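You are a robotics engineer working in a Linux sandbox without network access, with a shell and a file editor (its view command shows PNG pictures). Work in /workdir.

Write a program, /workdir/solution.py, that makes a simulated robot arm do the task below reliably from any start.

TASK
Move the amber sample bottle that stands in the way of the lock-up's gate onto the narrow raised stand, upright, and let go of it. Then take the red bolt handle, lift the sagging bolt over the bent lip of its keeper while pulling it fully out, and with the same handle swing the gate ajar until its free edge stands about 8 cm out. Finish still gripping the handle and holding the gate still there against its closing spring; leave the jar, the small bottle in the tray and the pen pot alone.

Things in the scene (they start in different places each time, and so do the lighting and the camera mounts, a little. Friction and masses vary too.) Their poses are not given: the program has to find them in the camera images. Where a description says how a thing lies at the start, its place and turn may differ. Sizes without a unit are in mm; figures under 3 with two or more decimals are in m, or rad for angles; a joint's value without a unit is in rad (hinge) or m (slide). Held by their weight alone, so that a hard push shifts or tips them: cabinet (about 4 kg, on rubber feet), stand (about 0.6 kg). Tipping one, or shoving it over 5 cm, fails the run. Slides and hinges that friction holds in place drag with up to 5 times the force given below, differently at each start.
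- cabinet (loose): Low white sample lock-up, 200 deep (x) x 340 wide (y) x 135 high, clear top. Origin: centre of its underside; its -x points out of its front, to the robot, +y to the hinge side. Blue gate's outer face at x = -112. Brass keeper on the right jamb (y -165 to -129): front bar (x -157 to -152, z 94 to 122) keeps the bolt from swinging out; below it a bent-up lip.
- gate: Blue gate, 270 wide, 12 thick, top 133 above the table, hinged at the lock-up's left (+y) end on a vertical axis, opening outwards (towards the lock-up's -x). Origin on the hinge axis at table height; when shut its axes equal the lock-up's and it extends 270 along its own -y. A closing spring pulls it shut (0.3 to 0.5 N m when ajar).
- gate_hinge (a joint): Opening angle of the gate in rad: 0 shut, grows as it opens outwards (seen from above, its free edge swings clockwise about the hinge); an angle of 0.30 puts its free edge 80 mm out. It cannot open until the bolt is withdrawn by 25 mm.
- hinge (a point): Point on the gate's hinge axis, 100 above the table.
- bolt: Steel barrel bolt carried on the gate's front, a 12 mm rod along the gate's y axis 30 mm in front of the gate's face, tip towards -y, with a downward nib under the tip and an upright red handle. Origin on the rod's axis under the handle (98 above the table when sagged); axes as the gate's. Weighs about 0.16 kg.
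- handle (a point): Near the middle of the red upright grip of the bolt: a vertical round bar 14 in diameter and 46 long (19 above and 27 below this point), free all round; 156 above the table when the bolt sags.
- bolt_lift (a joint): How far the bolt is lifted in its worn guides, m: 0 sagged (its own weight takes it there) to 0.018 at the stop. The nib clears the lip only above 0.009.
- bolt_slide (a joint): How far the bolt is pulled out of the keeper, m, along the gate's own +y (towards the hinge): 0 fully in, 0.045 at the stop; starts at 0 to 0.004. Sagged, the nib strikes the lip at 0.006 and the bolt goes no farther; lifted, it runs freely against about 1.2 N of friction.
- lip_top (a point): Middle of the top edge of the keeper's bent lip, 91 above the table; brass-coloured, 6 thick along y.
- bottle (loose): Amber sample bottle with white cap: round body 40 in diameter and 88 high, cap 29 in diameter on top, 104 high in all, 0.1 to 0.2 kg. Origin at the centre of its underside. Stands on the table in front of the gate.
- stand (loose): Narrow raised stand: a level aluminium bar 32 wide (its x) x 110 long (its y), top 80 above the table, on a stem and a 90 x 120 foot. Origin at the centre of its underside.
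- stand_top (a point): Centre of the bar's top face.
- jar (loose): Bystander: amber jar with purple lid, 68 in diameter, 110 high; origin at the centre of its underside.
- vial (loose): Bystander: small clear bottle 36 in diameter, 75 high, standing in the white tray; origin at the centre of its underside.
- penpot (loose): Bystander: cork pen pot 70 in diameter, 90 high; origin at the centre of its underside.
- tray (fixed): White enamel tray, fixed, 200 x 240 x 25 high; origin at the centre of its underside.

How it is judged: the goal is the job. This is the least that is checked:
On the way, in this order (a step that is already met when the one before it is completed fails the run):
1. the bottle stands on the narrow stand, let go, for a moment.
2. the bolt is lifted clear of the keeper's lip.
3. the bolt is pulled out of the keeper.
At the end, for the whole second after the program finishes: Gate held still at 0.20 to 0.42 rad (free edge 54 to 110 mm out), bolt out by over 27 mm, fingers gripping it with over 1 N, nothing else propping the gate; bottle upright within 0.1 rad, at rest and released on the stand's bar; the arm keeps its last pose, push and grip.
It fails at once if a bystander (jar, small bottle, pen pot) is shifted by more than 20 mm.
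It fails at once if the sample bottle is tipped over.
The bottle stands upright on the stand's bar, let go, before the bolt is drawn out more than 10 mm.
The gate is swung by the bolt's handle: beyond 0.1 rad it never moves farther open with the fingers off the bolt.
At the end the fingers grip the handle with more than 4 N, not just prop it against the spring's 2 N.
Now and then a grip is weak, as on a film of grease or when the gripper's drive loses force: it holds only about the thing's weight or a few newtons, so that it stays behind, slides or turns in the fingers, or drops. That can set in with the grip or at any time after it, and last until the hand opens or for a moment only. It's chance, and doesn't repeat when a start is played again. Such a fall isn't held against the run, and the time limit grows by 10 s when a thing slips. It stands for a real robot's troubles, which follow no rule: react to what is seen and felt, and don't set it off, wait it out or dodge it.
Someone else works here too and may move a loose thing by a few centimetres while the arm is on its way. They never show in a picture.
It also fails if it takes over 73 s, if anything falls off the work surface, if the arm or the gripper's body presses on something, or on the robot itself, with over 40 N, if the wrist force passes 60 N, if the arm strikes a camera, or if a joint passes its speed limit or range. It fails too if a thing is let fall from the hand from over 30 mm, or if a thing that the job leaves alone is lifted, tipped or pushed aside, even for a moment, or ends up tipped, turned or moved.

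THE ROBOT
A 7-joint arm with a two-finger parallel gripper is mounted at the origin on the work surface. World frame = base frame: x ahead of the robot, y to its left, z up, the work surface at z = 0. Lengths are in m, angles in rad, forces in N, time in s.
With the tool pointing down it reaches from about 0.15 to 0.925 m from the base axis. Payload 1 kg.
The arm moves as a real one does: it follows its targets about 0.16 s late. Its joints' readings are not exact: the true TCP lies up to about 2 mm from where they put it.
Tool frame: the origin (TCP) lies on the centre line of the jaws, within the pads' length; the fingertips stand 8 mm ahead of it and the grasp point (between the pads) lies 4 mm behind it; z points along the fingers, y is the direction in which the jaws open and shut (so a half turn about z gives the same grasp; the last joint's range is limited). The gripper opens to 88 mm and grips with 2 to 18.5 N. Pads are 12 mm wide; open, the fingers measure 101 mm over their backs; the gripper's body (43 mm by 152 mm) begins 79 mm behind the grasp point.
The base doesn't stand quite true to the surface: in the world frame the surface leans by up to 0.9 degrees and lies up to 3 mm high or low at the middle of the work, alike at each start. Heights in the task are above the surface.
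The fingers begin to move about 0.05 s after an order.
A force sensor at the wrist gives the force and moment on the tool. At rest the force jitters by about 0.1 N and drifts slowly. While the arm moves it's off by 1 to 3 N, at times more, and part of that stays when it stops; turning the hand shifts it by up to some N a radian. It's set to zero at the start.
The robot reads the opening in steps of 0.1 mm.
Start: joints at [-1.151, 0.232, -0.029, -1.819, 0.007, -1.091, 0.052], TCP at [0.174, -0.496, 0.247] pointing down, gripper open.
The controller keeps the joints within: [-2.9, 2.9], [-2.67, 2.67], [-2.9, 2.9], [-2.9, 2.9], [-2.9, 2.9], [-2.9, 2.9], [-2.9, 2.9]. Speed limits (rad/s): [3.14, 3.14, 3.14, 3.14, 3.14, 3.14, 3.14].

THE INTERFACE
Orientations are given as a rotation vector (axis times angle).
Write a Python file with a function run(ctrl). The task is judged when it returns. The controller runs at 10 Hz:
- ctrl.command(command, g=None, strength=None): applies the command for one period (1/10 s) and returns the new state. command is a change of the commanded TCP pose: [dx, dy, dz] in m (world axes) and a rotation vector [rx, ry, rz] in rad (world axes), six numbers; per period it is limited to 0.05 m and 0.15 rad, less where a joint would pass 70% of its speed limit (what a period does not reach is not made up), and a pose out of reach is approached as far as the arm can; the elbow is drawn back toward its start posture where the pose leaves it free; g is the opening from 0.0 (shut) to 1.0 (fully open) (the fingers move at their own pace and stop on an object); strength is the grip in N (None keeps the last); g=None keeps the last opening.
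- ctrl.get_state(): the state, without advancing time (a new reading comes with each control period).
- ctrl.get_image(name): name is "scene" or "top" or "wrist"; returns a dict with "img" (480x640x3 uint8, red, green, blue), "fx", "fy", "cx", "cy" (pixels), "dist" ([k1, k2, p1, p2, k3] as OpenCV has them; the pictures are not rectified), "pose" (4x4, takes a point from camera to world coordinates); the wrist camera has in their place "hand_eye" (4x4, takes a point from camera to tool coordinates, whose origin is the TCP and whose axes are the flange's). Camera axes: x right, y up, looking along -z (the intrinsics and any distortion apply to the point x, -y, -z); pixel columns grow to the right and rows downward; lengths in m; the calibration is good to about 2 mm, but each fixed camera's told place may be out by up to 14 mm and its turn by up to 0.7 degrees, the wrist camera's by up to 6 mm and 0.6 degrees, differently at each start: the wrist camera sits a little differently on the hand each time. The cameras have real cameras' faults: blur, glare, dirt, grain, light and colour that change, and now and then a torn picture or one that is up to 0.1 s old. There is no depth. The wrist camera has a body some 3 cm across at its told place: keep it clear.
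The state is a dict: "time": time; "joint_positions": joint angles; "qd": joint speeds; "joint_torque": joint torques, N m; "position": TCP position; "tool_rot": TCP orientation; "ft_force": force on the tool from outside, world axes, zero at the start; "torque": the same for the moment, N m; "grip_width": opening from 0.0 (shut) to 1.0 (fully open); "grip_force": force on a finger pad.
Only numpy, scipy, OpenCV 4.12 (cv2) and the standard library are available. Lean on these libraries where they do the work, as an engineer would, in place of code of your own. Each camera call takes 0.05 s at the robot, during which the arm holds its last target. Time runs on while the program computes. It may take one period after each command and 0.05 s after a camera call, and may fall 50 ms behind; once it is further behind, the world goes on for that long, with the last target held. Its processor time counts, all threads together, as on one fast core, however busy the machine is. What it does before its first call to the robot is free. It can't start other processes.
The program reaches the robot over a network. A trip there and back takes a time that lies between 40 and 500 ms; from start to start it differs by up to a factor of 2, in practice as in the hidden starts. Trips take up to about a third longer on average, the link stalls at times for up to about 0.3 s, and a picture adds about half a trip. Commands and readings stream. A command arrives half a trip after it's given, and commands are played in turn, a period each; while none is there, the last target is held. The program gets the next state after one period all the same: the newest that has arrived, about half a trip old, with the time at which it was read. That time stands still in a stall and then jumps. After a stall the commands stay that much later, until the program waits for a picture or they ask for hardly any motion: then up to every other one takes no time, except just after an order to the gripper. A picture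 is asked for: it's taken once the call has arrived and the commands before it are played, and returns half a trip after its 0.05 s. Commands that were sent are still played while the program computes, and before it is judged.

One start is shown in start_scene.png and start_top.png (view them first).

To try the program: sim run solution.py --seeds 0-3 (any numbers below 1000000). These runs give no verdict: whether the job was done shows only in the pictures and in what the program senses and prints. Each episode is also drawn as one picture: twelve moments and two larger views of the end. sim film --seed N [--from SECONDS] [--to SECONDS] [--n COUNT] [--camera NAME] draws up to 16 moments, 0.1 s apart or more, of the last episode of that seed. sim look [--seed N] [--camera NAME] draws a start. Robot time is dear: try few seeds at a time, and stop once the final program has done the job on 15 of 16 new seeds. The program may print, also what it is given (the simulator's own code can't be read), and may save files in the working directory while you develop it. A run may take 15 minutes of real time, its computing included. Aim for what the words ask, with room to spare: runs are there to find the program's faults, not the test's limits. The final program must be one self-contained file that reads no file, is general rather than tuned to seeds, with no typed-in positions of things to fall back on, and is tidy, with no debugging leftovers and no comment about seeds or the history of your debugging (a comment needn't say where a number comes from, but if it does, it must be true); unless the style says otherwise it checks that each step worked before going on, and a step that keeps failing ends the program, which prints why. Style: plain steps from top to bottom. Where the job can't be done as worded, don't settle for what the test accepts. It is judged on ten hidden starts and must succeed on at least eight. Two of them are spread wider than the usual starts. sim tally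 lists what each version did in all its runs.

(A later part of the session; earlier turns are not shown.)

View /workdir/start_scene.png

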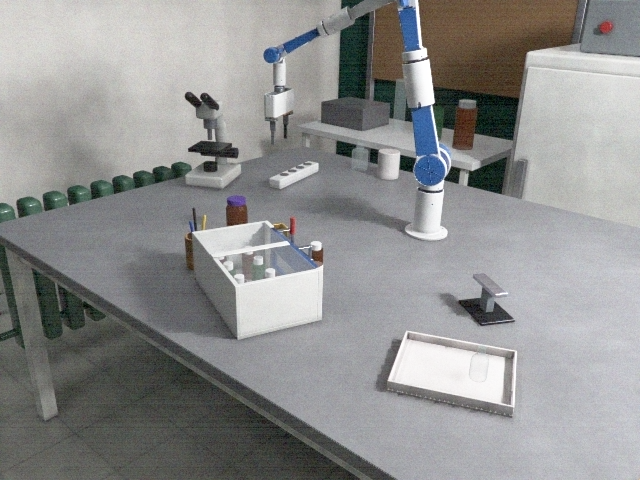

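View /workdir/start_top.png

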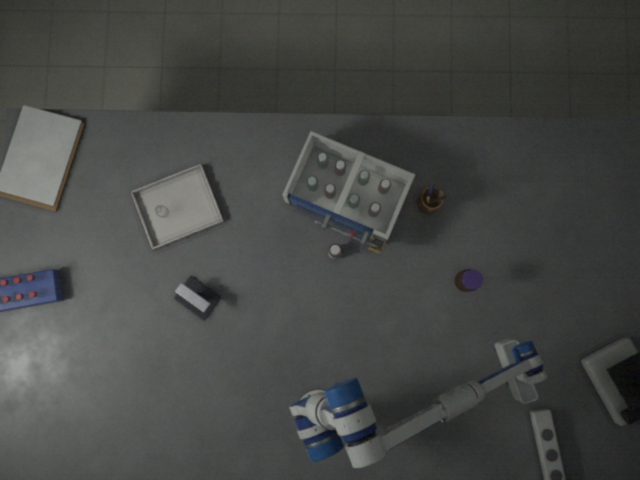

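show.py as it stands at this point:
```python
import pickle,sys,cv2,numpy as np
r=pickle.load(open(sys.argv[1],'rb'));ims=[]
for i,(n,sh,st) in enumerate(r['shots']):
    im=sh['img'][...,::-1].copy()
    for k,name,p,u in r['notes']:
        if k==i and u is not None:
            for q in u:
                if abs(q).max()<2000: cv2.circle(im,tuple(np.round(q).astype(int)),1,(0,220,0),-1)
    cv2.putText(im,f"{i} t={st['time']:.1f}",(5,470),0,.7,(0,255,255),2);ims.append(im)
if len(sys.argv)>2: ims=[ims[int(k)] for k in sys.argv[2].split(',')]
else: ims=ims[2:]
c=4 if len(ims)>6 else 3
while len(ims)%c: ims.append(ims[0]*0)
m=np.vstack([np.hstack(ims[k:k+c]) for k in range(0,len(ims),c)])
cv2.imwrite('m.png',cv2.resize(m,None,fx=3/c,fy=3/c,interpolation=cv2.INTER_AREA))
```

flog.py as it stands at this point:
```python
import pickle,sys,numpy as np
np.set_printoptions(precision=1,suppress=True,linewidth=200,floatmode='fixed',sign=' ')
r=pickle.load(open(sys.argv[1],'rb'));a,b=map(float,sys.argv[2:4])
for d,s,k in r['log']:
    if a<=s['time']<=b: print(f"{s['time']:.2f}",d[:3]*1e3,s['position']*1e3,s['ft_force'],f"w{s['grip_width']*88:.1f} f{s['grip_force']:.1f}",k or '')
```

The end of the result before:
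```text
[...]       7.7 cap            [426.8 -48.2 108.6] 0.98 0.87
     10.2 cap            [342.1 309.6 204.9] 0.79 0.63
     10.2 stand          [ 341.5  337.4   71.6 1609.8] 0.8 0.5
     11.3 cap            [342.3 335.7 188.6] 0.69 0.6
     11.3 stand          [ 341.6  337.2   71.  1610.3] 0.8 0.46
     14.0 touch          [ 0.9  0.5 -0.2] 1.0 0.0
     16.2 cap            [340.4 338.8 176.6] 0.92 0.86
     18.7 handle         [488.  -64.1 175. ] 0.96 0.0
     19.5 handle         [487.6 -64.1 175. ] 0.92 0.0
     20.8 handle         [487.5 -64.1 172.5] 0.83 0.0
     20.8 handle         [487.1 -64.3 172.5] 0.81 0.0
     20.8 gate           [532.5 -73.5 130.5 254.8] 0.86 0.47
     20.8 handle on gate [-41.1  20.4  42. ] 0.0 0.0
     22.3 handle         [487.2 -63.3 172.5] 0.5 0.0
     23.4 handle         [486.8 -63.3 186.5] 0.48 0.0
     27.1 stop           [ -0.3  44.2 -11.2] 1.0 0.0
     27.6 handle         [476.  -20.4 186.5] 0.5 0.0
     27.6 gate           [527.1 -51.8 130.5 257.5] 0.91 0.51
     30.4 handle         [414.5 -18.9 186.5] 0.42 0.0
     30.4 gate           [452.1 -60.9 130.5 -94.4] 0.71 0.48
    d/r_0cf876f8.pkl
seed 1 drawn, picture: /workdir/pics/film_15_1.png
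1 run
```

```bash
cd /workdir; python3 show.py d/r_0cf876f8.pkl; python3 flog.py d/r_0cf876f8.pkl 6.2 7.8; echo; python3 flog.py d/r_0cf876f8.pkl 11.8 15; echo; python3 flog.py d/r_0cf876f8.pkl 21.6 31
```

View /workdir/m.png

View /workdir/pics/film_15_1.png

```text
6.26 [ 0.0  0.0  0.0] [427.5 -47.6  68.7] [ 0.3  1.9  0.4] w88.0 f0.0 
6.36 [ 0.0  0.0  0.0] [427.4 -47.7  63.8] [ 0.1  1.6 -0.5] w88.0 f0.0 
6.46 [ 0.0  0.0  0.0] [427.7 -47.7  62.5] [-0.1  1.4 -0.0] w88.0 f0.0 {'g': 0.0, 'strength': 18.0}
6.57 [ 0.0  0.0  0.0] [427.6 -47.7  62.2] [ 0.3  1.5 -0.0] w79.2 f0.0 
6.66 [ 0.0  0.0  0.0] [427.3 -47.7  62.0] [ 0.1  1.2 -0.1] w63.3 f0.0 
6.75 [ 0.0  0.0  0.0] [426.9 -47.7  61.8] [ 0.5  1.4  0.2] w46.3 f0.0 
6.87 [ 0.0  0.0  0.0] [426.8 -47.7  61.7] [ 0.2  1.4  0.2] w39.6 f18.0 
6.96 [ 0.0  0.0  0.0] [426.9 -47.7  61.7] [-0.2  1.7  0.2] w39.6 f18.0 
7.22 [ 0.0  0.0  3.0] [427.3 -47.7  61.7] [ 0.3  1.6 -0.7] w39.6 f18.0 
7.33 [ 0.0  0.0  6.0] [427.3 -47.6  61.9] [ 0.3  1.0 -1.9] w39.6 f18.0 
7.42 [ 0.0  0.0  3.0] [426.8 -47.6  64.1] [ 0.1  1.0 -2.3] w39.6 f18.0 
7.52 [ 0.0  0.0  0.0] [427.4 -47.7  68.8] [-0.1  1.2 -1.5] w39.6 f18.0 
7.62 [ 0.0  0.0  0.0] [427.9 -47.7  72.3] [-0.1  1.3 -2.2] w39.6 f18.0 
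7.72 [ 0.0  0.0  0.0] [427.8 -47.7  73.5] [ 0.5  1.3 -1.6] w39.6 f18.0 

11.89 [ 0.0  0.0  0.0] [ 341.7  336.7  153.5] [-0.5  1.4 -1.9] w39.6 f18.0 
11.99 [ 0.0  0.0  0.0] [ 341.6  336.7  153.4] [-0.3  1.0 -1.8] w39.6 f18.0 
12.09 [ 0.0  0.0 -0.8] [ 341.6  336.8  153.4] [-0.5  1.3 -1.9] w39.6 f18.0 
12.20 [ 0.0  0.0 -0.8] [ 341.7  336.8  153.2] [-0.6  1.6 -2.1] w39.6 f18.0 
12.29 [ 0.0  0.0 -0.8] [ 341.6  336.8  152.7] [-0.5  1.5 -1.6] w39.6 f18.0 
12.39 [ 0.0  0.0 -0.8] [ 341.6  336.8  152.0] [-0.3  1.2 -2.0] w39.6 f18.0 
12.48 [ 0.0  0.0 -0.8] [ 341.6  336.8  151.2] [-1.1  1.5 -1.5] w39.6 f18.0 
12.59 [ 0.0  0.0 -0.8] [ 341.6  336.8  150.4] [-0.5  2.1 -1.6] w39.6 f18.0 
12.68 [ 0.0  0.0 -0.8] [ 341.6  336.8  149.6] [-0.8  1.6 -1.4] w39.6 f18.0 
12.80 [ 0.0  0.0 -0.8] [ 341.6  336.8  148.7] [-0.7  1.6 -1.5] w39.6 f18.0 
12.90 [ 0.0  0.0 -0.8] [ 341.6  336.8  147.9] [-0.2  1.9 -1.6] w39.6 f18.0 
12.99 [ 0.0  0.0 -0.8] [ 341.6  336.8  147.2] [-0.4  1.5 -1.6] w39.6 f18.0 
13.10 [ 0.0  0.0 -0.8] [ 341.6  336.8  146.3] [-0.7  1.7 -1.6] w39.6 f18.0 
13.20 [ 0.0  0.0 -0.8] [ 341.6  336.8  145.5] [-0.9  1.4 -1.4] w39.6 f18.0 
13.29 [ 0.0  0.0 -0.8] [ 341.6  336.8  144.8] [-0.7  1.9 -1.6] w39.6 f18.0 
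13.38 [ 0.0  0.0 -0.8] [ 341.6  336.8  144.1] [-0.7  2.0 -1.8] w39.6 f18.0 
13.49 [ 0.0  0.0 -0.8] [ 341.6  336.8  143.2] [-0.8  1.6 -1.7] w39.6 f18.0 
13.59 [ 0.0  0.0 -0.8] [ 341.7  336.8  142.4] [-0.6  1.3 -1.6] w39.6 f18.0 
13.70 [ 0.0  0.0 -0.8] [ 341.7  336.8  141.6] [-0.7  1.6 -2.2] w39.6 f18.0 
13.79 [ 0.0  0.0 -0.8] [ 341.8  336.9  141.0] [-0.6  1.9 -0.1] w39.6 f18.0 
13.89 [ 0.0  0.0 -0.8] [ 342.0  337.3  140.8] [-1.3  1.3  2.8] w39.6 f18.0 
13.98 [ 0.0  0.0  3.1] [ 342.5  337.7  140.8] [-1.9  1.5  6.8] w39.6 f18.0 
14.09 [ 0.0  0.0  0.0] [ 342.8  337.9  140.8] [-1.5  1.2  4.8] w39.6 f18.0 
14.20 [ 0.0  0.0  0.0] [ 342.7  337.4  140.9] [ 0.1  1.9  1.6] w39.6 f18.0 
14.30 [ 0.0  0.0  0.0] [ 342.0  337.0  140.9] [-0.3  1.9  0.8] w39.6 f18.0 
14.39 [ 0.0  0.0  0.0] [ 341.6  336.7  140.9] [-0.4  1.8  0.2] w39.6 f18.0 {'g': 0.7954545454545455, 'strength': 18.0}
14.49 [ 0.0  0.0  0.0] [ 341.3  336.5  141.0] [-0.8  1.7  0.2] w45.9 f0.0 
14.59 [ 0.0  0.0  0.0] [ 341.4  336.6  141.0] [-0.8  1.8 -0.1] w62.7 f0.0 
14.70 [ 0.0  0.0  0.0] [ 341.5  336.7  141.1] [-0.5  1.8 -0.0] w69.2 f0.0 
14.79 [ 0.0  0.0  0.0] [ 341.5  336.7  141.1] [-0.7  1.5 -0.0] w69.8 f0.0 
14.89 [ 0.0  0.0  3.5] [ 341.6  336.7  141.2] [-0.7  1.7 -0.3] w69.9 f0.0 
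15.00 [  0.0   0.0  10.2] [ 341.5  336.6  141.5] [-0.5  1.4  0.1] w70.0 f0.0 

21.64 [-0.0 -0.0 -2.5] [487.4 -64.6 158.1] [-0.4  1.6  0.2] w36.0 f0.0 
21.73 [ 0.0  0.0  0.0] [487.2 -64.5 151.7] [-0.8  0.7  1.0] w36.0 f0.0 
21.83 [ 0.0  0.0  0.0] [487.3 -64.5 148.2] [-0.7  1.6  0.5] w36.0 f0.0 
21.94 [ 0.0  0.0  0.0] [487.7 -64.5 147.3] [-0.9  1.4  0.1] w36.0 f0.0 {'g': 0.0, 'strength': 18.0}
22.04 [ 0.0  0.0  0.0] [487.8 -64.5 147.1] [-0.8  1.6  0.0] w28.4 f0.0 
22.13 [ 0.0  0.0  0.0] [487.4 -64.6 146.9] [-1.2  1.9  1.9] w13.5 f18.6 
22.23 [ 0.0  0.0  0.0] [487.5 -64.6 146.9] [-2.5  1.8  3.7] w13.5 f18.0 
22.33 [ 0.0  0.0  0.0] [487.6 -64.6 146.8] [-3.4  1.9  5.3] w13.5 f18.0 
22.60 [ 0.0  0.0  0.9] [487.6 -64.6 146.8] [-3.5  2.1  5.3] w13.5 f18.0 
22.71 [ 0.0  0.0  2.6] [487.6 -64.6 146.9] [-2.9  1.7  3.2] w13.5 f18.0 
22.80 [ 0.0  0.0  3.5] [487.3 -64.6 147.0] [-1.5  1.3 -1.9] w13.5 f18.0 
22.91 [ 0.0  0.0  3.5] [486.9 -64.6 149.0] [ 1.0  1.0 -1.8] w13.5 f18.0 
23.01 [ 0.0  0.0  2.6] [487.0 -64.6 152.6] [ 0.3  1.0 -1.4] w13.5 f18.0 
23.10 [ 0.0  0.0  0.9] [487.0 -64.6 155.8] [-0.9  1.4 -2.5] w13.5 f18.0 
23.21 [ 0.0  0.0  0.0] [487.0 -64.6 158.7] [-0.2  1.1 -1.8] w13.5 f18.0 
23.30 [ 0.0  0.0  0.0] [487.1 -64.6 159.9] [-0.8  1.2 -1.6] w13.5 f18.0 
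23.39 [ 0.0  0.0  0.0] [487.1 -64.6 160.3] [-1.1  0.8 -1.8] w13.5 f18.0 
23.68 [-0.1  0.4  0.0] [487.2 -64.6 160.6] [-1.6  0.9 -1.7] w13.5 f18.0 
23.77 [-0.3  1.1  0.0] [487.2 -64.5 160.6] [-1.1  0.7 -1.8] w13.5 f18.0 
23.87 [-0.5  1.8  0.0] [487.2 -64.5 160.9] [-1.7  0.0 -1.8] w13.5 f18.0 
23.98 [-0.6  2.4  0.0] [487.3 -64.5 161.3] [-1.7 -1.2 -1.8] w13.5 f18.0 
24.07 [-0.8  2.9  0.0] [487.1 -63.7 161.5] [-1.9 -1.6 -1.9] w13.5 f18.0 
24.17 [-0.9  3.3  0.0] [486.4 -61.0 161.4] [-2.3 -1.5 -1.1] w13.5 f18.0 
24.27 [-0.9  3.6  0.0] [485.4 -57.4 161.2] [-1.7 -2.1 -0.9] w13.5 f18.0 
24.38 [-0.9  3.6  0.0] [484.5 -53.6 161.0] [-2.1 -2.0 -1.5] w13.5 f18.0 
24.46 [-0.9  3.6  0.0] [483.7 -50.6 160.9] [-2.2 -2.1 -1.1] w13.5 f18.0 
24.57 [-0.9  3.3  0.0] [482.6 -46.2 160.8] [-2.7 -2.2 -1.8] w13.5 f18.0 
24.68 [-0.8  2.9  0.0] [481.6 -42.6 160.8] [-2.5 -1.6 -2.0] w13.5 f18.0 
24.76 [-0.6  2.4  0.0] [480.9 -39.7 160.8] [-2.0 -1.5 -2.1] w13.5 f18.0 
24.87 [-0.5  1.8  0.0] [480.0 -36.4 160.7] [-3.0 -1.9 -1.3] w13.5 f18.0 
24.97 [-0.3  1.1  0.0] [479.4 -33.9 160.7] [-2.6 -2.2 -2.0] w13.5 f18.0 
25.07 [-0.1  0.4  0.0] [478.9 -31.9 160.7] [-2.8 -2.2 -1.4] w13.5 f18.0 
25.17 [ 0.0  0.0  0.0] [478.5 -30.6 160.7] [-3.0 -1.9 -1.2] w13.5 f18.0 
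25.27 [ 0.0  0.0  0.0] [478.4 -30.0 160.7] [-2.9 -2.0 -1.2] w13.5 f18.0 
25.37 [ 0.0  0.0  0.0] [478.4 -29.8 160.7] [-3.3 -2.0 -1.4] w13.5 f18.0 
25.46 [-0.2  0.8  0.0] [478.4 -29.8 160.7] [-3.3 -2.0 -1.5] w13.5 f18.0 
25.57 [-0.2  0.8  0.0] [478.3 -29.7 160.7] [-3.3 -1.9 -1.5] w13.5 f18.0 
25.67 [-0.2  0.8  0.0] [478.2 -29.2 160.7] [-3.1 -2.0 -1.6] w13.5 f18.0 
25.77 [-0.2  0.8  0.0] [478.0 -28.4 160.7] [-3.3 -1.7 -1.7] w13.5 f18.0 
25.86 [-0.2  0.8  0.0] [477.8 -27.7 160.7] [-3.4 -1.8 -1.8] w13.5 f18.0 
25.97 [-0.2  0.8  0.0] [477.6 -26.8 160.7] [-3.4 -1.8 -1.6] w13.5 f18.0 
26.07 [-0.2  0.8  0.0] [477.4 -26.1 160.8] [-3.1 -2.2 -1.7] w13.5 f18.0 
26.17 [-0.2  0.8  0.0] [477.2 -25.3 160.8] [-3.7 -2.0 -1.9] w13.5 f18.0 
26.26 [-0.2  0.8  0.0] [477.0 -24.6 160.8] [-3.4 -2.1 -2.1] w13.5 f18.0 
26.37 [-0.2  0.8  0.0] [476.8 -23.8 160.8] [-3.8 -2.0 -2.0] w13.5 f18.0 
26.48 [-0.2  0.8  0.0] [476.6 -22.9 160.8] [-3.8 -1.8 -2.1] w13.5 f18.0 
26.56 [-0.2  0.8  0.0] [476.5 -22.3 160.8] [-4.2 -2.5 -2.3] w13.5 f18.0 
26.68 [-0.2  0.8  0.0] [476.3 -21.6 160.8] [-3.8 -3.4 -1.7] w13.5 f18.0 
26.77 [-0.2  0.8  0.0] [476.3 -21.5 160.9] [-3.6 -4.8 -1.6] w13.5 f18.0 
26.80 [-0.2  0.8  0.0] [476.3 -21.5 161.0] [-3.7 -5.4 -1.6] w13.5 f18.0 
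26.96 [ 0.0  0.0  0.0] [476.2 -21.5 161.2] [-3.1 -7.2 -1.8] w13.5 f18.0 
27.07 [ 1.0 -3.8  0.0] [476.2 -21.4 161.3] [-2.8 -8.4 -1.7] w13.5 f18.0 
27.18 [ 0.3 -1.0  0.0] [476.2 -21.5 161.3] [-2.7 -7.7 -1.8] w13.5 f18.0 
27.27 [ 0.3 -1.0  0.0] [476.1 -21.5 161.3] [-2.3 -5.4 -1.5] w13.5 f18.0 
27.37 [ 0.0  0.0  0.0] [476.2 -21.5 161.3] [-3.1 -3.7 -1.9] w13.5 f18.0 
27.47 [ 0.0  0.0  0.0] [476.2 -21.6 161.3] [-3.6 -2.4 -2.0] w13.5 f18.0 
27.57 [ 0.0  0.0  0.0] [476.3 -21.6 161.2] [-4.0 -1.6 -1.5] w13.5 f18.0 
27.86 [-0.3 -0.0  0.0] [476.4 -21.7 160.5] [-5.2  0.5 -1.4] w13.5 f18.0 
27.96 [-1.0 -0.1  0.0] [476.5 -21.7 160.5] [-5.3  1.5 -1.3] w13.5 f18.0 
28.07 [-1.6 -0.1  0.0] [476.4 -21.7 160.5] [-5.0  2.9 -1.6] w13.5 f18.0 
28.16 [-2.2 -0.2  0.0] [476.5 -22.1 160.5] [-4.7  3.6 -1.9] w13.5 f18.0 
28.26 [-2.7 -0.1  0.0] [476.4 -22.9 160.9] [-2.8  3.6 -1.9] w13.5 f18.0 
28.35 [-3.2 -0.1  0.0] [476.0 -23.0 161.7] [ 1.0  4.0 -2.0] w13.5 f18.0 
28.46 [-3.6 -0.1  0.0] [473.0 -23.2 162.1] [ 0.7  4.5 -1.3] w13.5 f18.0 
28.56 [-4.0 -0.0  0.0] [469.1 -23.6 161.8] [ 1.1  3.9 -1.2] w13.5 f18.0 
28.66 [-4.2  0.0  0.0] [465.1 -24.0 161.6] [ 1.4  4.5 -1.3] w13.5 f18.0 
28.77 [-4.4  0.1  0.0] [460.6 -24.3 161.5] [ 2.1  4.9 -0.3] w13.5 f18.0 
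28.85 [-4.5  0.2  0.0] [457.0 -24.4 161.4] [ 2.1  4.3 -1.3] w13.5 f18.0 
28.97 [-4.5  0.3  0.0] [451.7 -24.4 161.3] [ 2.4  4.3 -1.5] w13.5 f18.0 
29.05 [-4.4  0.4  0.0] [447.9 -24.2 161.3] [ 3.4  4.9 -2.0] w13.5 f18.0 
29.15 [-4.2  0.5  0.0] [443.4 -24.0 161.2] [ 3.1  4.7 -1.9] w13.5 f18.0 
29.26 [-3.9  0.5  0.0] [438.5 -23.6 161.1] [ 3.0  4.7 -2.2] w13.5 f18.0 
29.36 [-3.6  0.5  0.0] [434.3 -23.2 161.2] [ 4.0  4.3 -1.8] w13.5 f18.0 
29.46 [-3.1  0.5  0.0] [430.1 -22.7 161.1] [ 3.7  4.3 -1.3] w13.5 f18.0 
29.56 [-2.7  0.5  0.0] [426.4 -22.1 161.0] [ 4.7  4.3 -1.9] w13.5 f18.0 
29.67 [-2.1  0.4  0.0] [422.9 -21.5 161.0] [ 4.7  4.3 -1.8] w13.5 f18.0 
29.76 [-1.5  0.3  0.0] [420.5 -21.1 161.1] [ 3.6  4.0 -1.9] w13.5 f18.0 
29.86 [-0.9  0.2  0.0] [418.1 -20.7 161.1] [ 4.0  4.3 -0.8] w13.5 f18.0 
29.96 [-0.3  0.1  0.0] [416.4 -20.4 161.0] [ 4.2  4.1 -1.6] w13.5 f18.0 
30.06 [ 0.0  0.0  0.0] [415.3 -20.1 161.0] [ 3.9  4.0 -1.0] w13.5 f18.0 
30.16 [ 0.0  0.0  0.0] [414.7 -20.1 161.0] [ 3.5  3.9 -1.4] w13.5 f18.0 
30.26 [ 0.0  0.0  0.0] [414.4 -20.1 161.0] [ 3.6  3.9 -1.3] w13.5 f18.0 
30.37 [ 0.0  0.0  0.0] [414.3 -20.2 160.9] [ 4.0  3.9 -1.2] w13.5 f18.0
```

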